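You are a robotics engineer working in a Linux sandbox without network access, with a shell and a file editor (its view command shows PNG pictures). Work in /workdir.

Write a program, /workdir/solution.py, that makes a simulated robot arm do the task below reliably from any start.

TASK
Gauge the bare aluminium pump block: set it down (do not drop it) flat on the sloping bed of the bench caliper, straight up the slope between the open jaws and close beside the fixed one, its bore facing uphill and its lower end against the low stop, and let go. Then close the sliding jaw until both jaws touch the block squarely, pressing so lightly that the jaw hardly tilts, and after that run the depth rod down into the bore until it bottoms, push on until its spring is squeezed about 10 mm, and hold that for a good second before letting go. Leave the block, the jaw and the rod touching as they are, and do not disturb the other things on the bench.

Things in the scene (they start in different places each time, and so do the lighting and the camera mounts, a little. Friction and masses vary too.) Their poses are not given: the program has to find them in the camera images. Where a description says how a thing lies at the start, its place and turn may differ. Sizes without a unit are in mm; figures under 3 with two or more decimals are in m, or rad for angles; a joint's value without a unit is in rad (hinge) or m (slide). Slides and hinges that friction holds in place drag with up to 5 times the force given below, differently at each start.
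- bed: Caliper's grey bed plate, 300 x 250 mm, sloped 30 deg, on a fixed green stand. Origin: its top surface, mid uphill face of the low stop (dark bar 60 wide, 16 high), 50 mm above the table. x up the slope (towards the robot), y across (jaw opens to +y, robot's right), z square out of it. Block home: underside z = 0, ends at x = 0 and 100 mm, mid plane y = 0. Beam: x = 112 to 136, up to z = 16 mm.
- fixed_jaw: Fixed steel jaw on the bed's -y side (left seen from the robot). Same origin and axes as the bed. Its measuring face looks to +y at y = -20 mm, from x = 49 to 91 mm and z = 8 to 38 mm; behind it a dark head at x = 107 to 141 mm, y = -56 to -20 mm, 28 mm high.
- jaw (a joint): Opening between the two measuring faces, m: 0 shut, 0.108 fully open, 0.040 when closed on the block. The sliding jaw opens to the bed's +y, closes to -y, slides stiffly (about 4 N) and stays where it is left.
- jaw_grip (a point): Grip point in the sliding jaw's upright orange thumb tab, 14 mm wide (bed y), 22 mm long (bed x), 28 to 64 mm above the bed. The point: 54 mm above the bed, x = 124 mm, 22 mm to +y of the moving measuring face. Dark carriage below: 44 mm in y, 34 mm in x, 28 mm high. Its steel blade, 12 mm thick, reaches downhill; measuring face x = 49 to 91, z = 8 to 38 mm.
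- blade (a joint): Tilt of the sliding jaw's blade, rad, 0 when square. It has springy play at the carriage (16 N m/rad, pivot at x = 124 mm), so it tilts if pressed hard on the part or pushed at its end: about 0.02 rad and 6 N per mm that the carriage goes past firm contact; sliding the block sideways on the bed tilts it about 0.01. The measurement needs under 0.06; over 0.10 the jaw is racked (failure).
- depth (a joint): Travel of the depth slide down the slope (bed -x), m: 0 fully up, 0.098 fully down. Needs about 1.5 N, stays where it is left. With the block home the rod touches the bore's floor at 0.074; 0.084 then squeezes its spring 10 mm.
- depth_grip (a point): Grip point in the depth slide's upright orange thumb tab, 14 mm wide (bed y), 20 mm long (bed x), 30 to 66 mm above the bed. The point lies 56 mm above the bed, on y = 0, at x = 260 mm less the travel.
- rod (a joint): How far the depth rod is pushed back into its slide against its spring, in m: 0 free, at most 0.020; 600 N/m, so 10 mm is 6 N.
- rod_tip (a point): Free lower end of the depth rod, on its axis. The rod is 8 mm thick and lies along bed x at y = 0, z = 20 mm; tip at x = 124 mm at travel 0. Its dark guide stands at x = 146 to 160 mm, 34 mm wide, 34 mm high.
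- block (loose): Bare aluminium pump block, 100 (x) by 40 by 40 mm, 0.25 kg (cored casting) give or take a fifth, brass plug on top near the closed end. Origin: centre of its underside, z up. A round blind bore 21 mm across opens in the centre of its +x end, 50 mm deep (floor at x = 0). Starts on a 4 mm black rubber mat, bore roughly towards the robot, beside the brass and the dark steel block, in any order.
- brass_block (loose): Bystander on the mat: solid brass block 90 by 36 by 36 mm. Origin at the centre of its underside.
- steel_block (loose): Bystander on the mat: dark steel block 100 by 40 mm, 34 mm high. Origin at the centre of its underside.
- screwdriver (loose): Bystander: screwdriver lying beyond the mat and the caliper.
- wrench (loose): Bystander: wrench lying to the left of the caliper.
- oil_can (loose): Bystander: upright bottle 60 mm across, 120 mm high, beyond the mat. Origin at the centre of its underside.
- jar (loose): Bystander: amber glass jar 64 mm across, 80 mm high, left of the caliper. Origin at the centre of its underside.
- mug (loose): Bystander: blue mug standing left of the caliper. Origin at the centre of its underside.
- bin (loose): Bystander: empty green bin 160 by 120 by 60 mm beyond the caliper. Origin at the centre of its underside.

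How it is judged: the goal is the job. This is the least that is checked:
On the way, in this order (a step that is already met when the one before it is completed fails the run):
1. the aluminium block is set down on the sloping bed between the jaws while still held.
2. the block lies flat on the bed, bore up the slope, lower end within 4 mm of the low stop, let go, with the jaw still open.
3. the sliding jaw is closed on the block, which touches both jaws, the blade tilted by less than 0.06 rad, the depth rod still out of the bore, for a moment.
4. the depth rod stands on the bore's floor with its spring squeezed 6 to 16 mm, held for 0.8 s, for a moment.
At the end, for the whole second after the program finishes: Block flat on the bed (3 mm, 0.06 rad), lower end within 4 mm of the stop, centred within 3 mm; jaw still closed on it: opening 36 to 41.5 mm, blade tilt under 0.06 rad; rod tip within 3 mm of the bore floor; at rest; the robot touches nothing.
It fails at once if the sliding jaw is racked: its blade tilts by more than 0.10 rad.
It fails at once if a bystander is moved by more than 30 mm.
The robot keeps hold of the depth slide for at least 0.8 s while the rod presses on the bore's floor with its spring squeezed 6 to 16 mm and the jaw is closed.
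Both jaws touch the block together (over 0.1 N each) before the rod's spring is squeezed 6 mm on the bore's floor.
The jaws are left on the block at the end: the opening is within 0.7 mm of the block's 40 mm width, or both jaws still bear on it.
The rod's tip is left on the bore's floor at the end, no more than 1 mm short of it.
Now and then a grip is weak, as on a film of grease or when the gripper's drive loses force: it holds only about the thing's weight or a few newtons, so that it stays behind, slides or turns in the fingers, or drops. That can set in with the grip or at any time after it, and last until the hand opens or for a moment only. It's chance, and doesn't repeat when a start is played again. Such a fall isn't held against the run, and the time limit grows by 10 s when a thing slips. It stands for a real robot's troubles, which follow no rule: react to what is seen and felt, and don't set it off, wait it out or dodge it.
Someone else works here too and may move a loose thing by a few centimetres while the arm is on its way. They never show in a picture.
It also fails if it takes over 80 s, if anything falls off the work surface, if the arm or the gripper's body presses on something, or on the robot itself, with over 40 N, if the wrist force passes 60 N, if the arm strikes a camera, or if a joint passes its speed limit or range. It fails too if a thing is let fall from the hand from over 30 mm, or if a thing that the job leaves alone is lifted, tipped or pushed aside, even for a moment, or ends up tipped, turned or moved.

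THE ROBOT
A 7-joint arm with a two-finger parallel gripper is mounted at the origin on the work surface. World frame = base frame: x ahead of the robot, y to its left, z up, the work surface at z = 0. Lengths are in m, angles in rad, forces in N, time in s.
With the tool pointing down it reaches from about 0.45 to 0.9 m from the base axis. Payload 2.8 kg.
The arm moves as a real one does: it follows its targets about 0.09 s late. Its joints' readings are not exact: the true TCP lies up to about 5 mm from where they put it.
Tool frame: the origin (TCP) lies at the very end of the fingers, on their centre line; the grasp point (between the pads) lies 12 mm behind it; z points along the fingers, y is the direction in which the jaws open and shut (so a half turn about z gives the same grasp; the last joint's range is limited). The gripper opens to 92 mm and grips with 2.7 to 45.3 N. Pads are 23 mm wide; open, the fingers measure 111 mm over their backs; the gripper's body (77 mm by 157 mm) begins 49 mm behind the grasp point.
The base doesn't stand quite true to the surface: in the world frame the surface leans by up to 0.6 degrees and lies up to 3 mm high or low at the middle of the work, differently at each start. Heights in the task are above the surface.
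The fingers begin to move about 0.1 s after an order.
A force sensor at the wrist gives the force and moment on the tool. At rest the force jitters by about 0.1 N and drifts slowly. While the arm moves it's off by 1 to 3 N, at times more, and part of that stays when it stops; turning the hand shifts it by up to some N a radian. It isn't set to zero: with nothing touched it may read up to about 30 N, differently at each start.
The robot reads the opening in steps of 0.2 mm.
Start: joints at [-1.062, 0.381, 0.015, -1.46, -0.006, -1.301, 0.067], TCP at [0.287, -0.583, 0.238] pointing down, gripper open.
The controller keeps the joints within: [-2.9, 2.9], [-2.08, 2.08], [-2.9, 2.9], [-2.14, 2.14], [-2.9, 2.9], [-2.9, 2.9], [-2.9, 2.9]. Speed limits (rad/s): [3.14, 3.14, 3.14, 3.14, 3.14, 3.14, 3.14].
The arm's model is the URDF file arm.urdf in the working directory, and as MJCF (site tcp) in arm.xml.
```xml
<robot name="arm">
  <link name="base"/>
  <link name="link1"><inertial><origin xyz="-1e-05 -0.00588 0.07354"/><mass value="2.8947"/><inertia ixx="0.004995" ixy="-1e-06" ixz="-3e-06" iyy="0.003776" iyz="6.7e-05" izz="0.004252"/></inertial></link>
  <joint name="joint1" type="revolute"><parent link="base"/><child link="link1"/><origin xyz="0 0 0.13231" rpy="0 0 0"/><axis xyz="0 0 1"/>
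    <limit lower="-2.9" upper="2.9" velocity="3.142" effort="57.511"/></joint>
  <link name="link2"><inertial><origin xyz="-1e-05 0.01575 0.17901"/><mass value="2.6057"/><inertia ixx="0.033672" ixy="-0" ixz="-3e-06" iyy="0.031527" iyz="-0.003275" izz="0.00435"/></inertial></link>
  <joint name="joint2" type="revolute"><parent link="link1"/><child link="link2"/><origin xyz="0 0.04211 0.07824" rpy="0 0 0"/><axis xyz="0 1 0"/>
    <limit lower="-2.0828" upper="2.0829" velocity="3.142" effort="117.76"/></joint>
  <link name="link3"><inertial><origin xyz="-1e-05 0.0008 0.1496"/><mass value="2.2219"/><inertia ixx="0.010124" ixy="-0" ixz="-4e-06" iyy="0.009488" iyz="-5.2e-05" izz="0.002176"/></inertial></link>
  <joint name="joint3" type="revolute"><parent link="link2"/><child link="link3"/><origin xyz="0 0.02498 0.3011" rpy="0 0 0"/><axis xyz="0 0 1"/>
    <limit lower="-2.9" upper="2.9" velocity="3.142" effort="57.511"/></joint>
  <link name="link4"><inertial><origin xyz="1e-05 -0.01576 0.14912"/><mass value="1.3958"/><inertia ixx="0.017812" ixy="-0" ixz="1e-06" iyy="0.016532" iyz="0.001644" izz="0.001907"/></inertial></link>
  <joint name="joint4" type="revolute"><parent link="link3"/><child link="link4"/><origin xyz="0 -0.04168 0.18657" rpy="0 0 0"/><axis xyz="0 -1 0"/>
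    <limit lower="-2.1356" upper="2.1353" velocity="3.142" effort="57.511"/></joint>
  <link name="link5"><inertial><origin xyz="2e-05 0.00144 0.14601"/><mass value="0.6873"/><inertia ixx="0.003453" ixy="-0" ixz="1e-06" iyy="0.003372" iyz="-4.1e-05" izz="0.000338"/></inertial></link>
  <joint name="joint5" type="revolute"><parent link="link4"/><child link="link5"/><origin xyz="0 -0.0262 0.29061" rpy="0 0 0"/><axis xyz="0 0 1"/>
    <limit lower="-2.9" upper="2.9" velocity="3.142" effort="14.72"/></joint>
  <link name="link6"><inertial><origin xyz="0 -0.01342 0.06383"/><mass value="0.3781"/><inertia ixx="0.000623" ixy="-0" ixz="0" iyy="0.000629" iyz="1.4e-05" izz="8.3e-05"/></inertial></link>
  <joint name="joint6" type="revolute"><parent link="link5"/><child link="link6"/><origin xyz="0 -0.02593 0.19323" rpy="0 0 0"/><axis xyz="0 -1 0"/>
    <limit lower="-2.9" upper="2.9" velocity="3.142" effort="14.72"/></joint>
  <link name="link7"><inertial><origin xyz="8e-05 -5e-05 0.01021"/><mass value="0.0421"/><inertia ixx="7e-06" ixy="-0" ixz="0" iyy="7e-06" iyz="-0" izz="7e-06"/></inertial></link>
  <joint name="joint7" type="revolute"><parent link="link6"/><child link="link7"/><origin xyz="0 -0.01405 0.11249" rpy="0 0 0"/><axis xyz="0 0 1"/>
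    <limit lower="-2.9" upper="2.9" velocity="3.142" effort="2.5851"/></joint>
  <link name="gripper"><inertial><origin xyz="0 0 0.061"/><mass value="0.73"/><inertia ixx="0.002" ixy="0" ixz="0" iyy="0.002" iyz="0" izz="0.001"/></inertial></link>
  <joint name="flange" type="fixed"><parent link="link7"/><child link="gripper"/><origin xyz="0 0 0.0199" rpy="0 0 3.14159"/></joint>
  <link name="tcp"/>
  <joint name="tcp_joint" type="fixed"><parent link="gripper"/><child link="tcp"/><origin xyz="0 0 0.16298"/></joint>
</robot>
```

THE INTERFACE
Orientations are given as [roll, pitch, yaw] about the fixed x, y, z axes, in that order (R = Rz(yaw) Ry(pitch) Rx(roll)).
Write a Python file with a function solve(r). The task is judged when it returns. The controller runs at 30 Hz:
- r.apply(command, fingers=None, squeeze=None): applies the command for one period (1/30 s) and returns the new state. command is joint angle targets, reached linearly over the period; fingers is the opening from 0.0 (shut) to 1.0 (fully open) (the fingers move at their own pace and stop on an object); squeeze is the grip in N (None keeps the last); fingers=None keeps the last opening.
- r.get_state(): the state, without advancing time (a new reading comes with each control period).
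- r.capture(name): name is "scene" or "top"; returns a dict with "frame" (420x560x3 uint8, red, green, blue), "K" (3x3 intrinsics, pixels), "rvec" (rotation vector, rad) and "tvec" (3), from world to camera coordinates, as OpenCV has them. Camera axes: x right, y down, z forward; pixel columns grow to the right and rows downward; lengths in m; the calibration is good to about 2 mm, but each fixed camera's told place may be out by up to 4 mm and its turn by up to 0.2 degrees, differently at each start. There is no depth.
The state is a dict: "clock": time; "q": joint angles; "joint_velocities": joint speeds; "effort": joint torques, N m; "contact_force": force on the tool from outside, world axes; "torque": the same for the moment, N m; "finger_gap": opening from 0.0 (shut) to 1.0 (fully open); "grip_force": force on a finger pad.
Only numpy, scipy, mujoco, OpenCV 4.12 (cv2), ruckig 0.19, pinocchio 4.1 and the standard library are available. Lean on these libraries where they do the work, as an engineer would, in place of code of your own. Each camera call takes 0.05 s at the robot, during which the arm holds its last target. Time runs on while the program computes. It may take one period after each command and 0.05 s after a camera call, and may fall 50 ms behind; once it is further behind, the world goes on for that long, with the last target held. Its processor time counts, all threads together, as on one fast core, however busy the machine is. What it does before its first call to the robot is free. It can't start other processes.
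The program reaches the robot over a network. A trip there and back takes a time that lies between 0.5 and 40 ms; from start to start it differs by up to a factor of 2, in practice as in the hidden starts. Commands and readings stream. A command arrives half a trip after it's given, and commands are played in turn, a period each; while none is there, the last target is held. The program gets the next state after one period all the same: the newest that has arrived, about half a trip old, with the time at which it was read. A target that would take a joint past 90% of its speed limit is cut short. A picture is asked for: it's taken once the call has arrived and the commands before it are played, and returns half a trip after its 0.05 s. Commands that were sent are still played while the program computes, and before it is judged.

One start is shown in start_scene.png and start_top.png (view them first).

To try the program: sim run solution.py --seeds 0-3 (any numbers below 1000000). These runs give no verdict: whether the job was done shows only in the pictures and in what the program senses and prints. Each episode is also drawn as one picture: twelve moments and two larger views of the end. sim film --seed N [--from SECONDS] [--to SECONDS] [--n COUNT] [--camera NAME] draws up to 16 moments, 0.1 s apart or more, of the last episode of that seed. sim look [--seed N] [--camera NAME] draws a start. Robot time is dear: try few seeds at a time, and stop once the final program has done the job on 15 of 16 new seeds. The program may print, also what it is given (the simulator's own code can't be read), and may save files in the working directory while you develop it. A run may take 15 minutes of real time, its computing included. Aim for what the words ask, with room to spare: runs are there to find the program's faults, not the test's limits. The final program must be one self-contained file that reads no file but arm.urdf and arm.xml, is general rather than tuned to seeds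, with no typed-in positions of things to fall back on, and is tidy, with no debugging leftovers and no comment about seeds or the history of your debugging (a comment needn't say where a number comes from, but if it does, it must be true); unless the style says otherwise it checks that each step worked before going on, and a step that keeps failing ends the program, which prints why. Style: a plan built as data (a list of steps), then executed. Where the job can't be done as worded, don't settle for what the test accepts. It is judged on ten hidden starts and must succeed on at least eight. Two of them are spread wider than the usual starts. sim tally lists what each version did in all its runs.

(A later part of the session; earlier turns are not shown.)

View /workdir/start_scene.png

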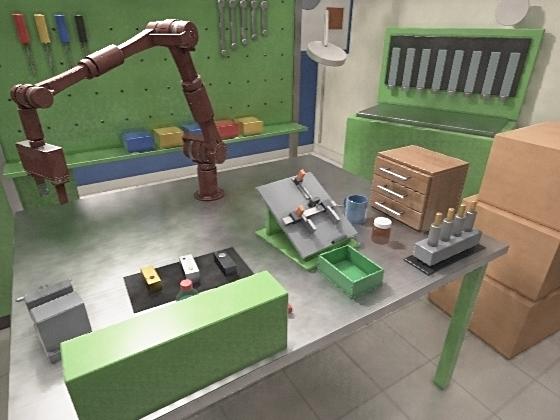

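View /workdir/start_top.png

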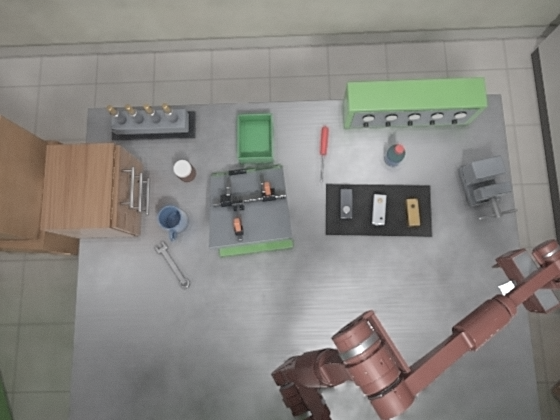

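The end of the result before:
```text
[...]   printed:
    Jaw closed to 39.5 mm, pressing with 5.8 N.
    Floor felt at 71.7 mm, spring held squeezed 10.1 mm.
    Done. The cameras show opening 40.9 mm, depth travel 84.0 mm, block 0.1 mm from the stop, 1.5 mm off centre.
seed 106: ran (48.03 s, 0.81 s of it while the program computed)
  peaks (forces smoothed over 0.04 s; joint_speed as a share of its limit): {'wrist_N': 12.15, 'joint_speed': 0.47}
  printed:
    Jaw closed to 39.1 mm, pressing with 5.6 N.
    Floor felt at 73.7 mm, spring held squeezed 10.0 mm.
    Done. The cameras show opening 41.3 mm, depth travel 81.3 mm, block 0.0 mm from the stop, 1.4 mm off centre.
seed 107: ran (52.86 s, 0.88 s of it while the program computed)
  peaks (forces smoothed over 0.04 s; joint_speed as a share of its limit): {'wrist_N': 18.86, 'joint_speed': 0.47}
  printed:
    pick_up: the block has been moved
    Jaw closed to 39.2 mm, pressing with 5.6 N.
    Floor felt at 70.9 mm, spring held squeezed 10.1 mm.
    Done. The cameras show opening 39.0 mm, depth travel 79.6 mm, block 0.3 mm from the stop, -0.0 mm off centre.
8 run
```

```bash
cd /workdir; t=$(sim run dev/grab.py --seeds 102 | grep -E "^    -?0\.[0-9]{5}$" | tr -d ' '); mv data/$t.pkl data/s102.pkl
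cat > dev/one.py <<'E'
import sys; sys.path[:0]=['/workdir','/workdir/dev']
from view import load
import solution as S, numpy as np, cv2
d=load(int(sys.argv[1])); top=S.View(d['top'][0],np.zeros(2))
for sp in S.block_shaped_spots(top,top.image.min(2)):
    print(sp,S.block_likeness(top,S.pose(z=.004),np.array([sp,np.add(sp,(0,0,np.pi))])))
cv2.imwrite('pics/z.png',cv2.resize(np.vstack([d['top'][0]['frame'][110:290,170:470],d['scene'][0]['frame'][150:330,80:380]]),None,fx=4,fy=4,interpolation=cv2.INTER_CUBIC)[...,::-1])
E
python dev/one.py 102
```

View /workdir/pics/z.png

```text
(np.float64(0.516), np.float64(-0.362), np.float64(2.617993877991494)) [ 1.118611   -0.15239966]
(np.float64(0.597), np.float64(-0.134), np.float64(3.036872898470133)) [-0.1983865  0.6090454]
(np.float64(0.642), np.float64(-0.32), np.float64(1.361356816555577)) [ 0.01541772 -0.02106293]
```

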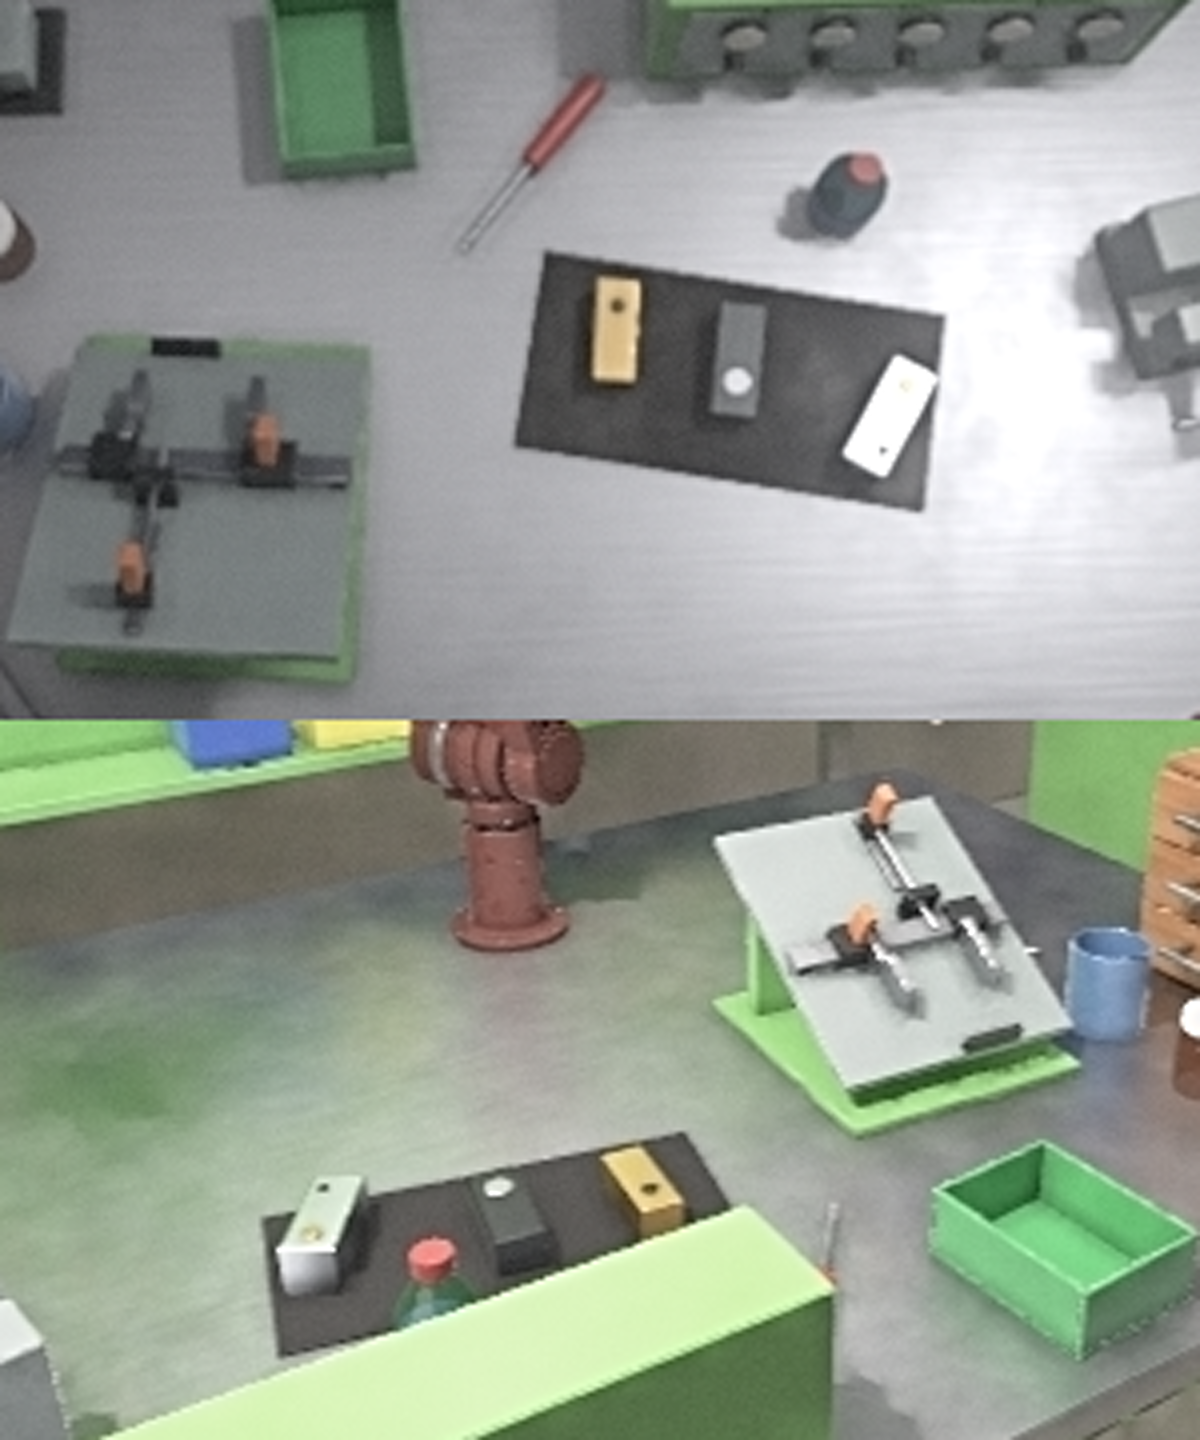

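```bash
cd /workdir; PYTHONPATH=dev python - <<'E'
from ed import *
import ed
ed.s=ed.s.replace("locate_block([top], plane","locate_block([top, scene], plane")
rep('''    return np.min([(yellow(plug) - yellow(face)) / 0.04,
                   (1 - port.mean(2).min(1) / level) / 0.15,''','''    glare = np.interp(level, (230, 245), (1, 2))    # an overexposed face washes the marks out
    return np.min([glare * (yellow(plug) - yellow(face)) / 0.04,
                   glare * (1 - port.mean(2).min(1) / level) / 0.15,''')
save()
E
sed -i 's/range(3)/range(1)/g' dev/grab.py
sim run dev/grab.py --seeds 200-249 | grep -E "^    -?0\.[0-9]{5}$|^seed" | paste - - | awk '{sub(":","",$2); system("mv data/"$NF".pkl data/s"$2".pkl")}'
cat > dev/wide.py <<'E'
import sys,glob; sys.path[:0]=['/workdir','/workdir/dev']
from view import load
import solution as S, numpy as np, cv2
from multiprocessing import Pool
np.set_printoptions(precision=3,suppress=True,linewidth=200); cv2.setNumThreads(1)
class R:
    def __init__(s,d): s.d=d; s.Q=[]
    def get_state(s): return s.d['state']
    def capture(s,n): return s.d[n][0]
    def apply(s,q,f,g): s.Q.append(q); return dict(s.d['state'],q=q)
def one(s):
    r=R(load(s)); j=S.Job(r)
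    try:
        S.find_caliper(j); S.find_block(j); V=j.look('top','scene'); b=j.block; p=np.r_[b[:2,3],np.arctan2(b[1,0],b[0,0])%(2*np.pi)]; P=S.pose(z=.004)
        p1,_=S.fit(V[:1],lambda x,y,a:S.block_model(P@S.pose(x,y,yaw=a)),p,(.0015,.0015,.03),(.02,.02,.3))
        a=j.arm; j.grip=S.balanced_grip(a,b); a.swing(a.inverse(j.holding(S.CARRY_Z),a.q)); a.move(j.holding(0)); S.carry(j); a.move(j.bed@S.pose(.05)@j.grip,j.bed@S.hand(.024,0,.012)); S.clear_view(j)
        a.swing(a.inverse(j.jaw_tab(.12),a.q)); a.move(j.jaw_tab(.047),j.depth_tab(.088),j.depth_tab(.047))
    except S.Fault as e: return '%d FAULT %s'%(s,e),np.zeros((200,300,3),np.uint8)
    im=cv2.resize(r.d['top'][0]['frame'],None,fx=2,fy=2)
    for k,bx in S.caliper_model(j.bed,j.opening,j.travel):
        if k in(2,8): cv2.polylines(im,[(V[0].project(bx[S.FACES[5]])*2+.5).round().astype(np.int32)],True,(0,255,255))
    cv2.polylines(im,[(V[0].project(S.block_model(b)[1][1][S.FACES[5]])*2+.5).round().astype(np.int32)],True,(255,0,0))
    c=lambda w,p:cv2.getRectSubPix(im,(w,200),tuple(V[0].project(p)*2))
    return '%d bed %s %.3f %.3f blk %s d %s like %s q %s'%(s,j.bed[:3,3],j.opening,j.travel,p,((p-p1)*1e3).round(1),np.round([S.block_likeness(v,P,p[None])[0] for v in V],1),abs(np.array(r.Q)).max(0)[3:]),np.hstack([c(220,S.transform(j.bed,(.13,.03,0))),c(80,b[:3,3])])
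seeds=[102]+list(range(200,250))+list(range(24))
with Pool(4) as P: out=P.map(one,seeds)
print('\n'.join(o[0] for o in out)); ims=[o[1] for o in out]
cv2.imwrite('pics/z.png',np.vstack([np.hstack(ims[i:i+6]) for i in range(0,54,6)])[...,::-1])
E
OMP_NUM_THREADS=1 python dev/wide.py
```

View /workdir/pics/z.png

```text
102 bed [0.579 0.232 0.051] 0.083 0.008 blk [ 0.513 -0.365  2.596] d [ 0.2 -0.1 -1.2] like [2.2 3.1] q [1.773 0.266 1.726 1.057]
200 bed [0.645 0.159 0.05 ] 0.088 0.010 blk [ 0.499 -0.395  3.034] d [ 0.3  1.  20.7] like [3.4 6.2] q [1.691 0.218 1.802 1.146]
201 bed [0.679 0.23  0.05 ] 0.084 0.006 blk [ 0.513 -0.334  3.112] d [ 0.2 -0.2  8.2] like [3.7 1.5] q [1.756 0.172 1.925 1.227]
202 bed [0.699 0.138 0.049] 0.098 0.013 blk [ 0.515 -0.337  3.046] d [ 0.2  0.2 -0.9] like [3.5 2.6] q [1.748 0.081 1.936 1.403]
203 bed [0.701 0.144 0.049] 0.098 0.011 blk [ 0.462 -0.08   2.744] d [ 0.  -0.1 -2.2] like [3.5 3.2] q [2.074 0.186 1.917 1.2  ]
204 bed [0.61 0.18 0.05] 0.096 0.008 blk [ 0.569 -0.213  2.345] d [-0.1 -0.3 -0.9] like [3.7 3.9] q [1.769 0.234 1.751 1.119]
205 bed [0.662 0.128 0.051] 0.093 0.003 blk [ 0.514 -0.287  2.979] d [ -0.2  -0.4 -12.8] like [3.9 3.5] q [1.817 0.192 1.829 1.195]
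206 bed [0.662 0.205 0.049] 0.095 0.005 blk [ 0.441 -0.156  3.565] d [ 0.1  0.  -3.4] like [3.5 3. ] q [2.071 0.22  1.923 1.136]
207 bed [0.65  0.139 0.051] 0.082 0.006 blk [ 0.552 -0.407  3.1  ] d [-0.  -0.   5.6] like [3.6 3. ] q [1.613 0.122 1.83  1.332]
208 bed [0.601 0.27  0.051] 0.104 0.011 blk [ 0.653 -0.285  3.899] d [ 0.2  0.1 -3.5] like [3.4 3.1] q [1.623 0.231 1.788 1.121]
209 bed [0.688 0.166 0.051] 0.096 0.004 blk [ 0.513 -0.15   3.361] d [0.  0.2 4.7] like [2.7 2. ] q [1.953 0.25  1.87  1.071]
210 bed [0.619 0.203 0.05 ] 0.086 0.011 blk [ 0.488 -0.294  3.727] d [0.  0.7 6.8] like [3.6 3.6] q [1.87  0.168 1.797 1.246]
211 bed [0.641 0.208 0.049] 0.086 0.008 blk [ 0.563 -0.239  3.126] d [ 0.  -0.3  2.3] like [3.5 4.1] q [1.758 0.159 1.839 1.261]
212 bed [0.703 0.139 0.051] 0.088 0.008 blk [ 0.388 -0.393  2.854] d [ -0.1  -0.7 -15.4] like [3.5 2.8] q [1.909 0.06  1.947 1.442]
213 bed [0.638 0.211 0.048] 0.103 0.003 blk [ 0.599 -0.246  3.31 ] d [-0.3 -0.4 -5.6] like [3.4 2.5] q [1.661 0.213 1.819 1.155]
214 bed [0.619 0.246 0.05 ] 0.100 0.009 blk [ 0.421 -0.244  2.542] d [-0.2  0.2  6.3] like [3.1 1.5] q [2.067 0.138 1.828 1.302]
215 bed [0.675 0.15  0.05 ] 0.082 0.007 blk [ 0.468 -0.337  3.122] d [-0.3 -0.1 -4.8] like [3.7 3.8] q [1.849 0.062 1.888 1.441]
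216 bed [0.617 0.181 0.05 ] 0.086 0.004 blk [ 0.574 -0.378  3.541] d [ 0.  -0.8 -8. ] like [3.6 4.3] q [1.67  0.159 1.785 1.264]
217 bed [0.65  0.297 0.05 ] 0.081 0.008 blk [ 0.483 -0.086  3.495] d [0.1 0.1 4.9] like [3.5 1.1] q [2.059 0.214 1.902 1.143]
218 bed [0.613 0.205 0.05 ] 0.103 0.004 blk [ 0.518 -0.141  3.052] d [-0.1  0.5  5.1] like [3.8 2.7] q [1.948 0.167 1.789 1.249]
219 bed [0.647 0.117 0.049] 0.087 0.010 blk [ 0.599 -0.227  2.964] d [1.2 0.3 2.8] like [3.2 3. ] q [1.68  0.058 1.825 1.542]
220 bed [0.614 0.23  0.05 ] 0.086 0.008 blk [ 0.557 -0.167  3.61 ] d [ 1.   0.2 -0.2] like [2.9 3.2] q [1.837 0.123 1.813 1.331]
221 bed [0.64  0.15  0.049] 0.101 0.006 blk [ 0.464 -0.365  3.081] d [ -0.1  -1.4 -21.7] like [4.1 3.6] q [1.814 0.111 1.818 1.353]
222 bed [0.674 0.251 0.05 ] 0.101 0.011 blk [ 0.486 -0.243  2.847] d [ -0.5  -0.6 -13.3] like [3.6 3. ] q [1.93  0.13  1.943 1.309]
223 bed [0.634 0.266 0.049] 0.083 0.004 blk [ 0.497 -0.299  3.459] d [ -0.   -0.9 -13. ] like [3.5 3.3] q [1.843 0.265 1.821 1.045]
224 bed [0.598 0.173 0.05 ] 0.096 0.003 blk [ 0.599 -0.261  3.708] d [  0.8  -1.3 -24. ] like [3.6 4.3] q [1.72  0.258 1.728 1.074]
225 bed [0.617 0.173 0.048] 0.106 0.005 blk [ 0.555 -0.274  3.252] d [-0.1  1.  14.9] like [3.2 3.9] q [1.738 0.23  1.76  1.127]
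226 bed [0.647 0.176 0.051] 0.088 0.010 blk [ 0.578 -0.387  2.972] d [ 0.1  3.  17. ] like [2.8 3.6] q [1.594 0.097 1.844 1.378]
227 bed [0.591 0.272 0.05 ] 0.088 0.008 blk [ 0.436 -0.163  3.421] d [-0.  -0.   1.2] like [3.3 3.1] q [2.067 0.273 1.83  1.037]
228 bed [0.698 0.124 0.051] 0.086 0.007 blk [ 0.54  -0.226  3.516] d [0.1 0.2 1.6] like [3.1 3.5] q [1.827 0.163 1.909 1.246]
229 bed [0.595 0.278 0.05 ] 0.090 -0.000 blk [ 0.403 -0.23   2.633] d [-0.   0.2 -0.3] like [3.4 2.6] q [2.051 0.288 1.83  1.003]
230 bed [0.607 0.217 0.05 ] 0.084 0.009 blk [ 0.47  -0.36   3.552] d [-0.   0.   0.2] like [6.1 2.5] q [1.811 0.098 1.8   1.379]
231 bed [0.593 0.197 0.05 ] 0.083 0.003 blk [ 0.385 -0.292  3.442] d [0.  0.1 1. ] like [3.5 2.9] q [2.079 0.216 1.748 1.157]
232 bed [0.685 0.205 0.049] 0.088 0.005 blk [ 0.522 -0.35   3.399] d [ 0.   0.2 -0.5] like [3.7 1.9] q [1.715 0.227 1.898 1.117]
233 bed [0.619 0.228 0.05 ] 0.082 0.004 blk [ 0.469 -0.19   3.231] d [ -0.2  -0.6 -13.1] like [4.  3.3] q [2.023 0.219 1.795 1.145]
234 bed [0.633 0.207 0.051] 0.090 0.004 blk [ 0.437 -0.161  3.473] d [-0.   0.3  3.8] like [3.4 2.7] q [2.07  0.229 1.878 1.124]
235 bed [0.575 0.216 0.05 ] 0.089 0.002 blk [ 0.551 -0.299  3.234] d [  0.3  -1.  -14.3] like [3.4 3.5] q [1.795 0.295 1.705 0.999]
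236 bed [0.638 0.232 0.05 ] 0.100 0.007 blk [ 0.466 -0.251  3.277] d [ 0.1 -0.2 -4.2] like [3.2 3.7] q [1.967 0.154 1.849 1.269]
237 bed [0.652 0.214 0.05 ] 0.085 0.010 blk [ 0.529 -0.479  2.818] d [ -0.3  -1.1 -25.9] like [2.5 4. ] q [1.55  0.128 1.869 1.317]
238 bed [0.654 0.221 0.05 ] 0.098 0.003 blk [ 0.607 -0.228  2.755] d [ -1.2  -0.1 -13.6] like [3.7 0.6] q [1.657 0.172 1.867 1.231]
239 bed [0.698 0.084 0.049] 0.093 0.009 blk [ 0.509 -0.442  2.782] d [0.  0.4 2.3] like [4.6 0. ] q [1.584 0.107 1.909 1.355]
240 bed [0.595 0.192 0.049] 0.103 0.005 blk [ 0.433 -0.366  3.081] d [-0.2  0.9 13.1] like [3.8 4.1] q [1.873 0.205 1.748 1.179]
241 bed [0.647 0.152 0.05 ] 0.094 0.010 blk [ 0.479 -0.432  3.296] d [ 0.1 -0.3 -9.8] like [3.8 2.2] q [1.669 0.161 1.822 1.258]
242 bed [0.61  0.176 0.048] 0.092 0.011 blk [ 0.538 -0.173  3.1  ] d [ -0.   -0.4 -12.1] like [3.5 3.2] q [1.876 0.248 1.743 1.093]
243 bed [0.603 0.266 0.05 ] 0.088 0.004 blk [ 0.494 -0.486  3.331] d [-0.2 -0.2 -3.6] like [1.8 1.5] q [1.653 0.155 1.812 1.27 ]
244 bed [0.668 0.247 0.051] 0.103 0.016 blk [ 0.532 -0.224  2.636] d [-0.1 -0.1 -1.7] like [3.9 1.4] q [1.845 0.169 1.915 1.234]
245 bed [0.57  0.212 0.048] 0.105 0.006 blk [ 0.604 -0.193  3.27 ] d [-0.8 -0.6 -3.9] like [2.9 2.9] q [1.784 0.292 1.695 1.008]
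246 bed [0.639 0.229 0.048] 0.083 0.014 blk [ 0.507 -0.111  3.279] d [0.  0.3 2.8] like [3.2 3. ] q [1.992 0.152 1.85  1.273]
247 bed [0.581 0.294 0.049] 0.102 0.009 blk [ 0.493 -0.16   3.359] d [0.2 0.5 2.8] like [3.4 2.2] q [1.993 0.249 1.767 1.087]
248 bed [0.664 0.219 0.049] 0.092 -0.004 blk [ 0.511 -0.092  3.184] d [0.5 0.5 8.6] like [3.7 3.6] q [1.989 0.127 1.898 1.319]
249 bed [0.624 0.203 0.05 ] 0.095 0.010 blk [ 0.613 -0.21   3.378] d [ 3.3  0.4 -6.5] like [3.1 3.4] q [1.679 0.28  1.759 1.021]
0 bed [0.661 0.149 0.051] 0.084 0.007 blk [ 0.511 -0.354  2.971] d [-0.3  0.3  0.1] like [3.9 2.1] q [1.731 0.236 1.817 1.106]
1 bed [0.691 0.188 0.049] 0.091 0.014 blk [ 0.462 -0.186  3.215] d [ 0.3 -0.1 -4.6] like [3.6 2.7] q [2.042 0.063 1.945 1.437]
2 bed [0.666 0.197 0.05 ] 0.094 0.013 blk [ 0.508 -0.244  2.499] d [0.  0.2 0.9] like [3.9 0.7] q [1.881 0.253 1.839 1.067]
3 bed [0.61  0.18  0.049] 0.105 0.005 blk [ 0.629 -0.186  2.942] d [-0.1  0.3 -5.2] like [3.8 3.5] q [1.688 0.155 1.774 1.273]
4 bed [0.66  0.143 0.051] 0.097 0.006 blk [ 0.519 -0.285  2.989] d [-0.4  0.1  0. ] like [3.2 4.9] q [1.808 0.227 1.819 1.125]
5 bed [0.604 0.251 0.05 ] 0.088 0.011 blk [ 0.531 -0.197  3.102] d [ 0.3 -0.5 -3.2] like [4.1 0.7] q [1.873 0.265 1.764 1.052]
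6 bed [0.635 0.149 0.05 ] 0.083 0.004 blk [ 0.452 -0.287  3.036] d [-0.1  0.3  4.1] like [3.7 1.7] q [1.951 0.174 1.797 1.235]
7 bed [0.56  0.256 0.051] 0.089 0.007 blk [ 0.449 -0.041  3.26 ] d [-0.3 -0.2 -4.7] like [3.5 2.6] q [2.054 0.3   1.822 0.988]
8 bed [0.633 0.175 0.049] 0.084 0.006 blk [ 0.528 -0.303  2.431] d [ 0.3  0.3 11.3] like [3.8 2.1] q [1.764 0.105 1.818 1.364]
9 bed [0.654 0.254 0.05 ] 0.099 0.018 blk [ 0.412 -0.256  3.202] d [0.1 0.2 4.2] like [3.9 2.1] q [2.073 0.15  1.896 1.272]
10 bed [0.656 0.207 0.05 ] 0.102 0.005 blk [ 0.453 -0.142  3.185] d [0.3 0.2 2.5] like [3.8 2.2] q [2.065 0.253 1.841 1.07 ]
11 bed [0.598 0.17  0.049] 0.094 0.007 blk [ 0.409 -0.439  2.752] d [ 0.2 -0.4 -8.8] like [4.1 1.9] q [1.821 0.269 1.719 1.051]
12 bed [0.545 0.251 0.049] 0.103 0.012 blk [ 0.452 -0.086  2.933] d [-0.   1.3  3.7] like [4.  2.2] q [2.059 0.313 1.744 0.966]
13 bed [0.64  0.197 0.05 ] 0.102 0.015 blk [ 0.474 -0.371  3.465] d [ 0.1 -0.7 -7.6] like [3.7 3.8] q [1.785 0.228 1.807 1.125]
14 bed [0.666 0.187 0.049] 0.102 0.007 blk [ 0.571 -0.189  3.114] d [0.7 0.  3.1] like [3.  2.6] q [1.785 0.088 1.888 1.393]
15 bed [0.629 0.121 0.049] 0.104 0.006 blk [ 0.412 -0.228  2.852] d [-0.1  0.  -3.1] like [2.8 1.3] q [2.072 0.222 1.786 1.142]
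16 bed [0.693 0.179 0.05 ] 0.088 0.008 blk [ 0.549 -0.091  4.162] d [ 0.7  0.7 -1.1] like [3.7 2.1] q [1.903 0.19  1.916 1.191]
17 bed [0.694 0.141 0.049] 0.095 0.006 blk [ 0.466 -0.373  2.901] d [  0.1  -0.8 -16.1] like [4.  0.8] q [1.796 0.148 1.912 1.276]
18 bed [0.68  0.094 0.05 ] 0.096 0.010 blk [ 0.481 -0.221  3.225] d [ 0.2 -0.2 -3.9] like [3.4 2.5] q [1.967 0.183 1.855 1.211]
19 bed [0.631 0.191 0.05 ] 0.082 0.009 blk [ 0.553 -0.31   3.351] d [ 0.  -0.3 -6.1] like [3.3 4.4] q [1.699 0.266 1.773 1.05 ]
20 bed [0.669 0.181 0.05 ] 0.096 0.008 blk [ 0.542 -0.344  3.716] d [-0.9  0.7 18.4] like [3.1 2. ] q [1.679 0.158 1.876 1.259]
21 bed [0.657 0.154 0.051] 0.097 0.006 blk [ 0.5   -0.381  3.011] d [ 0.  -0.3 -7.4] like [3.7 3.1] q [1.713 0.235 1.814 1.11 ]
22 bed [0.649 0.161 0.05 ] 0.090 0.001 blk [ 0.553 -0.32   3.232] d [-0.1  0.5  4.6] like [4.3 4.1] q [1.685 0.121 1.837 1.333]
23 bed [0.602 0.215 0.05 ] 0.096 0.008 blk [ 0.487 -0.313  2.736] d [-0.3  0.5  9.1] like [4.  2.2] q [1.841 0.284 1.733 1.016]
```

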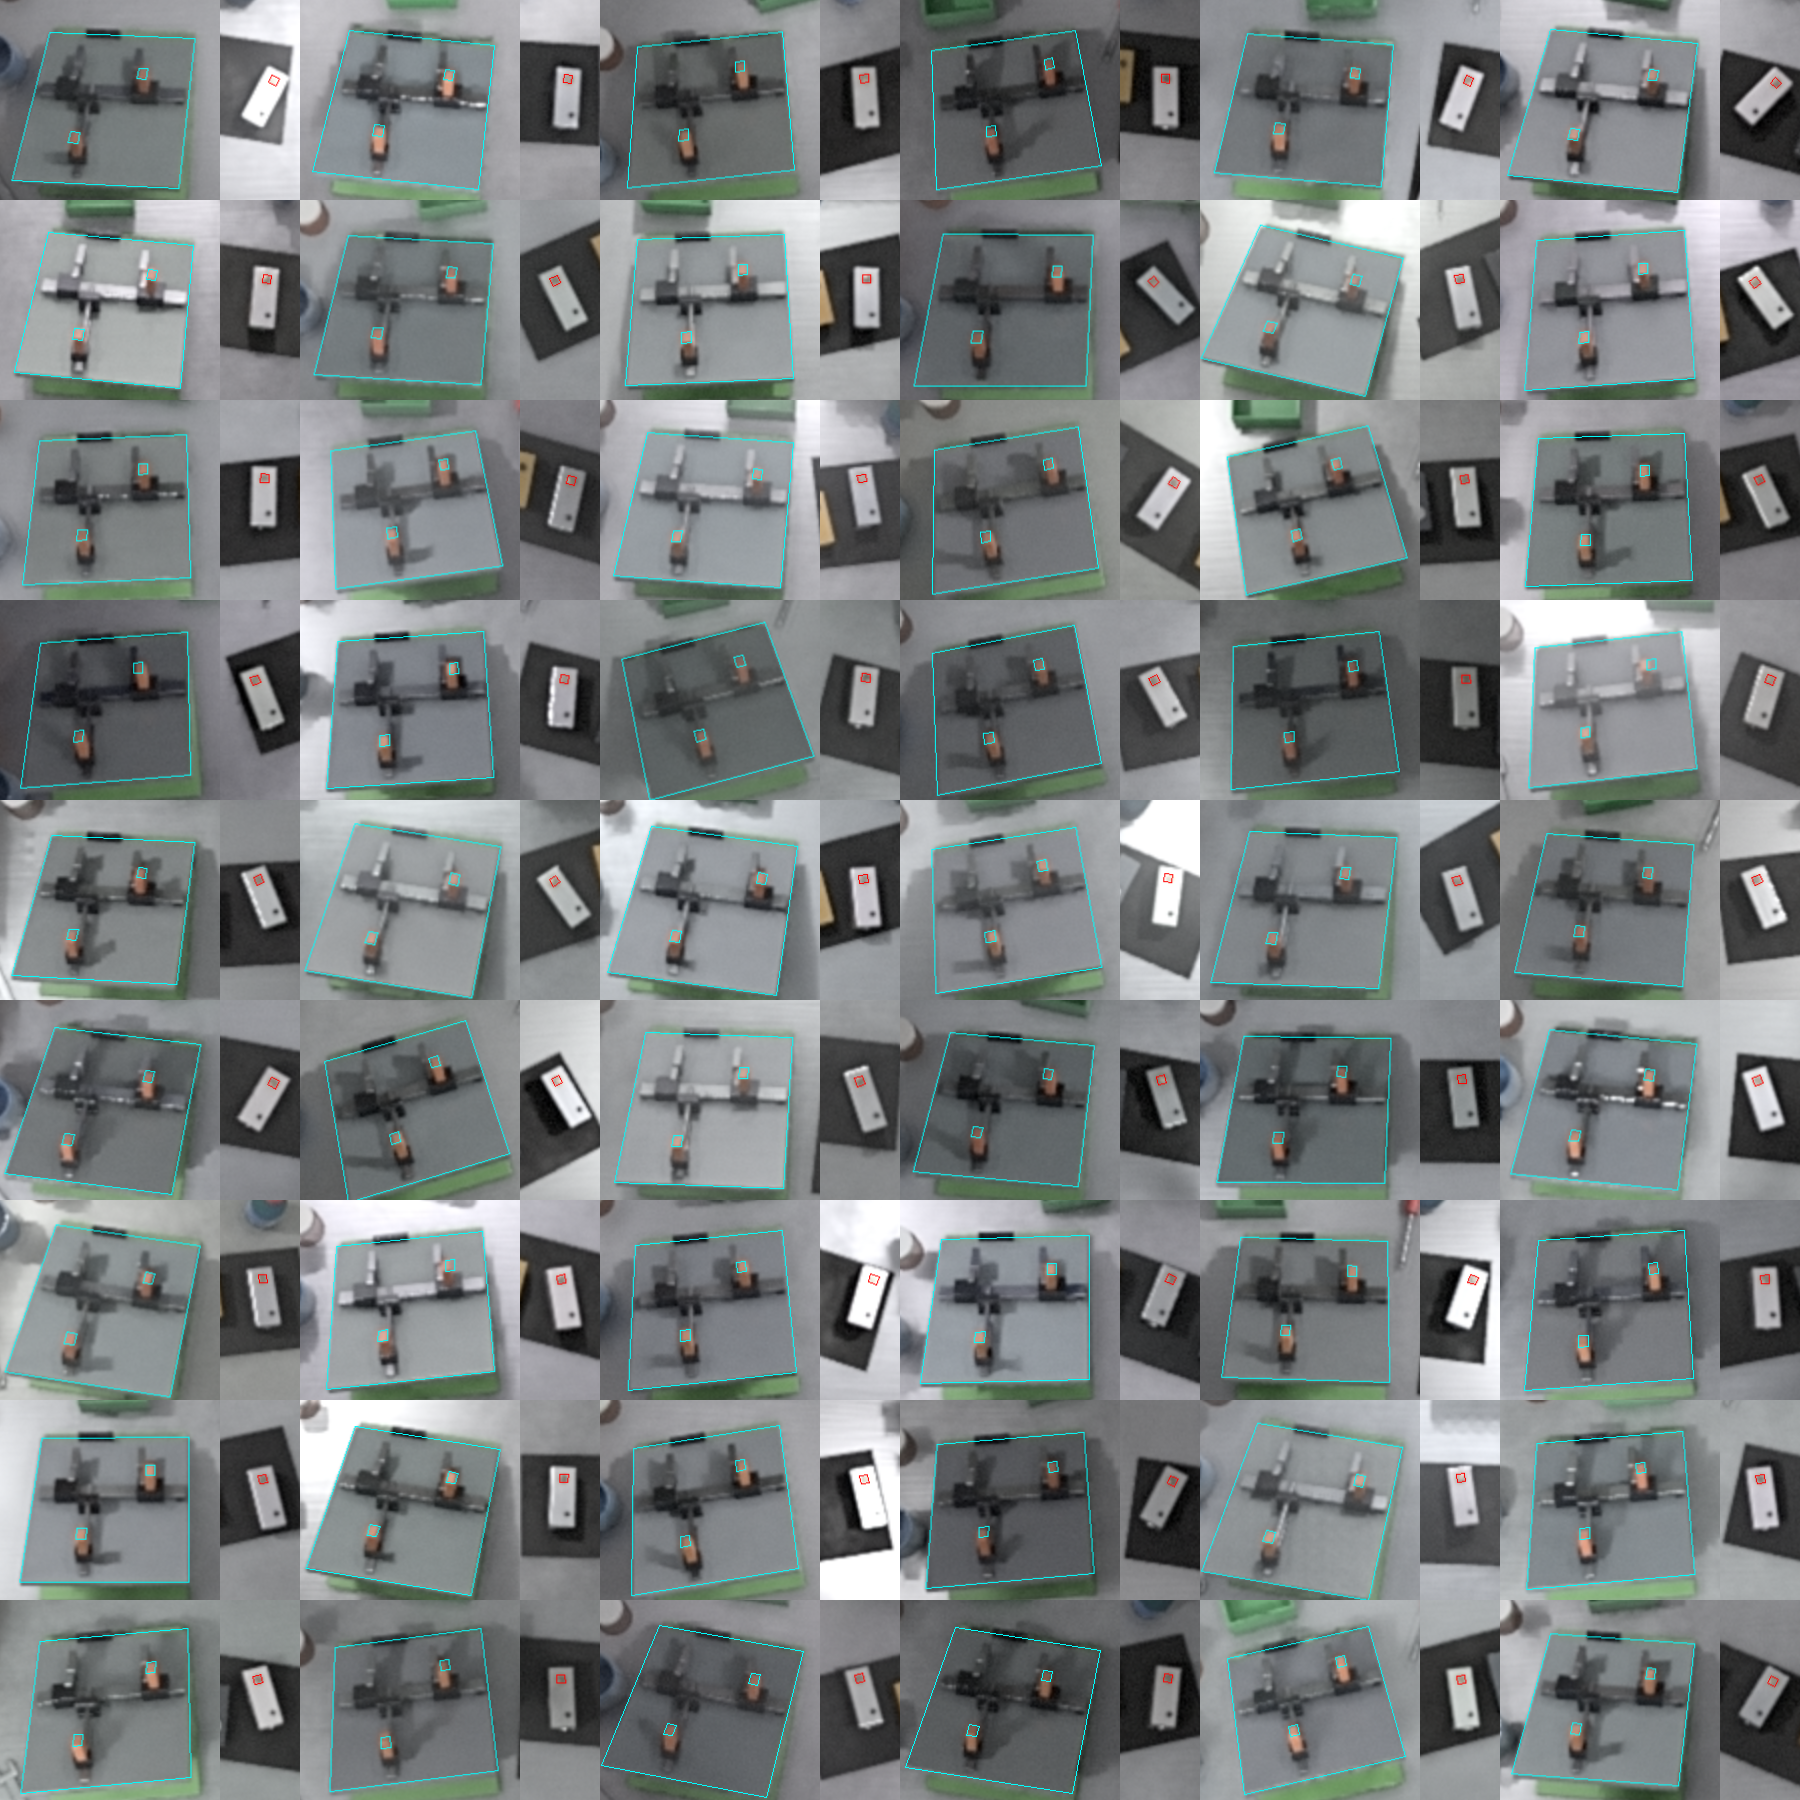

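```bash
cd /workdir; PYTHONPATH=dev python - <<'E'
from ed import *
rep("(230, 245), (1, 2))","(230, 245), (1, 3))")
rep("def locate_block(views, plane, spots, reach):","def locate_block(views, plane, spots, reach, clear_views=1):")
rep('''it may point either way.
''','''it may point either way.
    The marks may show in any view; the outline is fitted in the first clear_views of them.
''')
rep('''        place, _ = fit(views, lambda x, y, yaw: block_model(plane @ pose(x, y, yaw=yaw)),
''','''        place, _ = fit(views[:clear_views],
                       lambda x, y, yaw: block_model(plane @ pose(x, y, yaw=yaw)),
''')
rep("(8 * MM, 28 * MM, 0.5))","(8 * MM, 28 * MM, 0.5), clear_views=2)")
save()
E
export OMP_NUM_THREADS=1; python dev/wide.py | grep -cE " bed "; python dev/wide.py | grep -E "FAULT|^243|^237|^102"; sed -i 's/(0,1,6,/(0,1,3,5,6,/' dev/loc.py; python dev/loc.py | paste - - -; awk 'length>100' solution.py; sim run solution.py --seeds 300-307 | grep -v drawn
```

```text
75
102 bed [0.579 0.232 0.051] 0.083 0.008 blk [ 0.513 -0.365  2.596] d [ 0.  -0.  -1.4] like [3.3 3. ] q [1.773 0.266 1.726 1.057]
237 bed [0.652 0.214 0.05 ] 0.085 0.010 blk [ 0.529 -0.478  2.842] d [-0.1 -0.  -1.5] like [3.7 3.8] q [1.55  0.128 1.869 1.317]
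243 bed [0.603 0.266 0.05 ] 0.088 0.004 blk [ 0.494 -0.486  3.334] d [-0.  -0.   0.2] like [3.1 1.6] q [1.653 0.155 1.812 1.27 ]
seed 0	  on bed True 0.34	  empty: None
seed 1	  on bed True 0.33	  empty: None
seed 3	  on bed True 0.33	  empty: None
seed 5	  on bed True 0.32	  empty: None
seed 6	  on bed True 0.32	  empty: None
seed 7	  on bed True 0.3	  empty: None
seed 8	  on bed True 0.32	  empty: None
seed 9	  on bed True 0.3	  empty: None
seed 10	  on bed True 0.3	  empty: None
seed 11	  on bed True 0.31	  empty: None
seed 12	  on bed True 0.31	  empty: None
seed 13	  on bed True 0.3	  empty: None
seed 14	  on bed True 0.31	  empty: None
seed 15	  on bed True 0.3	  empty: None
seed 16	  on bed True 0.33	  empty: None
seed 17	  on bed True 0.33	  empty: None
seed 19	  on bed True 0.32	  empty: None
seed 20	  on bed True 0.31	  empty: None
seed 300: ran (47.67 s, 0.74 s of it while the program computed)
  peaks (forces smoothed over 0.04 s; joint_speed as a share of its limit): {'wrist_N': 18.95, 'joint_speed': 0.46}
  printed:
    Jaw closed to 39.2 mm, pressing with 5.7 N.
    Floor felt at 71.7 mm, spring held squeezed 10.1 mm.
    Done. The cameras show opening 39.4 mm, depth travel 81.3 mm, block 2.9 mm from the stop, -0.4 mm off centre.
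seed 301: ran (47.11 s, 0.79 s of it while the program computed)
  peaks (forces smoothed over 0.04 s; joint_speed as a share of its limit): {'wrist_N': 16.84, 'joint_speed': 0.48}
  printed:
    Jaw closed to 40.0 mm, pressing with 5.7 N.
    Floor felt at 71.1 mm, spring held squeezed 10.0 mm.
    Done. The cameras show opening 40.0 mm, depth travel 83.7 mm, block 1.3 mm from the stop, 1.0 mm off centre.
seed 302: ran (47.48 s, 0.8 s of it while the program computed)
  peaks (forces smoothed over 0.04 s; joint_speed as a share of its limit): {'wrist_N': 18.2, 'joint_speed': 0.47}
  printed:
    Jaw closed to 39.4 mm, pressing with 5.6 N.
    Floor felt at 68.5 mm, spring held squeezed 10.1 mm.
    Done. The cameras show opening 40.1 mm, depth travel 76.8 mm, block 0.9 mm from the stop, 0.2 mm off centre.
seed 303: ran (47.8 s, 0.9 s of it while the program computed)
  peaks (forces smoothed over 0.04 s; joint_speed as a share of its limit): {'wrist_N': 19.28, 'joint_speed': 0.47}
  printed:
    Jaw closed to 39.4 mm, pressing with 5.8 N.
    Floor felt at 71.8 mm, spring held squeezed 10.1 mm.
    Done. The cameras show opening 40.9 mm, depth travel 79.8 mm, block 0.2 mm from the stop, 0.6 mm off centre.
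seed 304: ran (47.0 s, 0.82 s of it while the program computed)
  peaks (forces smoothed over 0.04 s; joint_speed as a share of its limit): {'wrist_N': 17.82, 'joint_speed': 0.47}
  printed:
    Jaw closed to 39.5 mm, pressing with 5.7 N.
    Floor felt at 72.7 mm, spring held squeezed 10.1 mm.
    Done. The cameras show opening 41.2 mm, depth travel 84.0 mm, block 0.1 mm from the stop, 1.1 mm off centre.
seed 305: ran (52.34 s, 0.9 s of it while the program computed)
  peaks (forces smoothed over 0.04 s; joint_speed as a share of its limit): {'wrist_N': 18.24, 'joint_speed': 0.47}
  printed:
    pick_up: the block has been moved
    Jaw closed to 39.8 mm, pressing with 5.7 N.
    Floor felt at 72.9 mm, spring held squeezed 10.1 mm.
    Done. The cameras show opening 40.0 mm, depth travel 79.2 mm, block 0.3 mm from the stop, 1.2 mm off centre.
seed 306: ran (48.01 s, 0.82 s of it while the program computed)
  peaks (forces smoothed over 0.04 s; joint_speed as a share of its limit): {'wrist_N': 17.86, 'joint_speed': 0.48}
  printed:
    Jaw closed to 39.9 mm, pressing with 5.8 N.
    Floor felt at 70.4 mm, spring held squeezed 10.0 mm.
    Done. The cameras show opening 41.8 mm, depth travel 84.6 mm, block 0.2 mm from the stop, 3.5 mm off centre.
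seed 307: ran (47.15 s, 0.88 s of it while the program computed)
  peaks (forces smoothed over 0.04 s; joint_speed as a share of its limit): {'wrist_N': 18.25, 'joint_speed': 0.48}
  printed:
    Jaw closed to 40.0 mm, pressing with 5.6 N.
    Floor felt at 72.1 mm, spring held squeezed 10.0 mm.
    Done. The cameras show opening 41.0 mm, depth travel 81.3 mm, block 0.1 mm from the stop, 2.5 mm off centre.
8 run
```

```bash
cd /workdir; sim run solution.py --seeds 308-315 | grep -v drawn; sim tally; cp pics/film_*_306.png pics/z.png
```

View /workdir/pics/z.png

```text
seed 308: ran (26.0 s, 1.59 s of it while the program computed)
  peaks (forces smoothed over 0.04 s; joint_speed as a share of its limit): {'wrist_N': 8.05, 'joint_speed': 0.43}
  printed:
    check_block: the block is not seen lying against the stop beside the fixed jaw
    seat_block: a pose is beyond a joint's range
    seat_block: a pose is beyond a joint's range
    seat_block: a pose is beyond a joint's range
    seat_block: a pose is beyond a joint's range
    Stopping: seat_block failed 4 times.
seed 309: ran (46.75 s, 0.78 s of it while the program computed)
  peaks (forces smoothed over 0.04 s; joint_speed as a share of its limit): {'wrist_N': 17.94, 'joint_speed': 0.48}
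  printed:
    Jaw closed to 39.8 mm, pressing with 5.6 N.
    Floor felt at 66.3 mm, spring held squeezed 10.0 mm.
    Done. The cameras show opening 39.7 mm, depth travel 81.9 mm, block 3.5 mm from the stop, -0.7 mm off centre.
seed 310: ran (47.79 s, 4.46 s of it while the program computed)
  peaks (forces smoothed over 0.04 s; joint_speed as a share of its limit): {'wrist_N': 12.32, 'joint_speed': 0.43}
  printed:
    seat_block: the fingers closed on nothing
    find_block: the block is not to be seen lying flat with its plug up
    pick_up: the fingers closed on nothing
    find_block: the block is not to be seen lying flat with its plug up
    pick_up: the fingers closed on nothing
    find_block: the block is not to be seen lying flat with its plug up
    find_block: the block is not to be seen lying flat with its plug up
    Stopping: find_block failed 4 times.
seed 311: ran (47.83 s, 0.82 s of it while the program computed)
  peaks (forces smoothed over 0.04 s; joint_speed as a share of its limit): {'wrist_N': 19.35, 'joint_speed': 0.48}
  printed:
    Jaw closed to 39.2 mm, pressing with 5.7 N.
    Floor felt at 69.9 mm, spring held squeezed 10.1 mm.
    Done. The cameras show opening 40.1 mm, depth travel 81.8 mm, block 0.9 mm from the stop, 0.7 mm off centre.
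seed 312: ran (48.03 s, 0.9 s of it while the program computed)
  peaks (forces smoothed over 0.04 s; joint_speed as a share of its limit): {'wrist_N': 19.25, 'joint_speed': 0.47}
  printed:
    Jaw closed to 38.8 mm, pressing with 5.8 N.
    Floor felt at 79.6 mm, spring held squeezed 10.1 mm.
    Done. The cameras show opening 40.0 mm, depth travel 81.0 mm, block -0.4 mm from the stop, 0.1 mm off centre.
seed 313: ran (47.82 s, 0.79 s of it while the program computed)
  peaks (forces smoothed over 0.04 s; joint_speed as a share of its limit): {'wrist_N': 18.31, 'joint_speed': 0.47}
  printed:
    Jaw closed to 39.1 mm, pressing with 5.6 N.
    Floor felt at 71.5 mm, spring held squeezed 10.1 mm.
    Done. The cameras show opening 40.5 mm, depth travel 82.9 mm, block 0.6 mm from the stop, 1.4 mm off centre.
seed 314: ran (48.61 s, 0.76 s of it while the program computed)
  peaks (forces smoothed over 0.04 s; joint_speed as a share of its limit): {'wrist_N': 13.18, 'joint_speed': 0.47}
  printed:
    Jaw closed to 39.2 mm, pressing with 5.7 N.
    Floor felt at 75.5 mm, spring held squeezed 10.1 mm.
    Done. The cameras show opening 41.7 mm, depth travel 81.4 mm, block 0.6 mm from the stop, 2.4 mm off centre.
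seed 315: ran (49.3 s, 0.71 s of it while the program computed)
  peaks (forces smoothed over 0.04 s; joint_speed as a share of its limit): {'wrist_N': 17.67, 'joint_speed': 0.47}
  printed:
    Jaw closed to 39.9 mm, pressing with 5.8 N.
    Floor felt at 71.8 mm, spring held squeezed 10.1 mm.
    Done. The cameras show opening 40.4 mm, depth travel 84.2 mm, block -0.2 mm from the stop, 0.9 mm off centre.
8 run
version 1, dev/grab.py: 25 runs, on seeds 0-23,102; peak wrist force 0 N, highest fall 0 mm, largest shift of a thing to be left alone 0 mm
version 2, dev/recorded.py: 2 runs, on seeds 0-1; peak wrist force 15 N, highest fall 0 mm, largest shift of a thing to be left alone 0 mm
version 3, dev/recorded.py: 2 runs, on seeds 6-7; peak wrist force 20 N, highest fall 0 mm, largest shift of a thing to be left alone 0 mm
version 4, dev/recorded.py: 6 runs, on seeds 7-12; peak wrist force 19 N, highest fall 0 mm, largest shift of a thing to be left alone 0 mm
version 5, dev/recorded.py: 3 runs, on seeds 13-15; peak wrist force 20 N, highest fall 106 mm, largest shift of a thing to be left alone 88 mm
version 6, dev/recorded.py: 2 runs, on seeds 13,15; peak wrist force 3 N, highest fall 116 mm, largest shift of a thing to be left alone 0 mm
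version 7, dev/recorded.py: 6 runs, on seeds 13,15-17,19-20; peak wrist force 20 N, highest fall 51 mm, largest shift of a thing to be left alone 0 mm
version 8, dev/recorded.py: 4 runs, on seeds 3,5,13,15; peak wrist force 19 N, highest fall 60 mm, largest shift of a thing to be left alone 0 mm
version 9, solution.py: 8 runs, on seeds 100-107; peak wrist force 19 N, highest fall 0 mm, largest shift of a thing to be left alone 0 mm
version 10, dev/grab.py: 50 runs, on seeds 200-249; peak wrist force 0 N, highest fall 0 mm, largest shift of a thing to be left alone 0 mm
version 11, solution.py as it stands: 16 runs, on seeds 300-315; peak wrist force 19 N, highest fall 6 mm, largest shift of a thing to be left alone 0 mm
```

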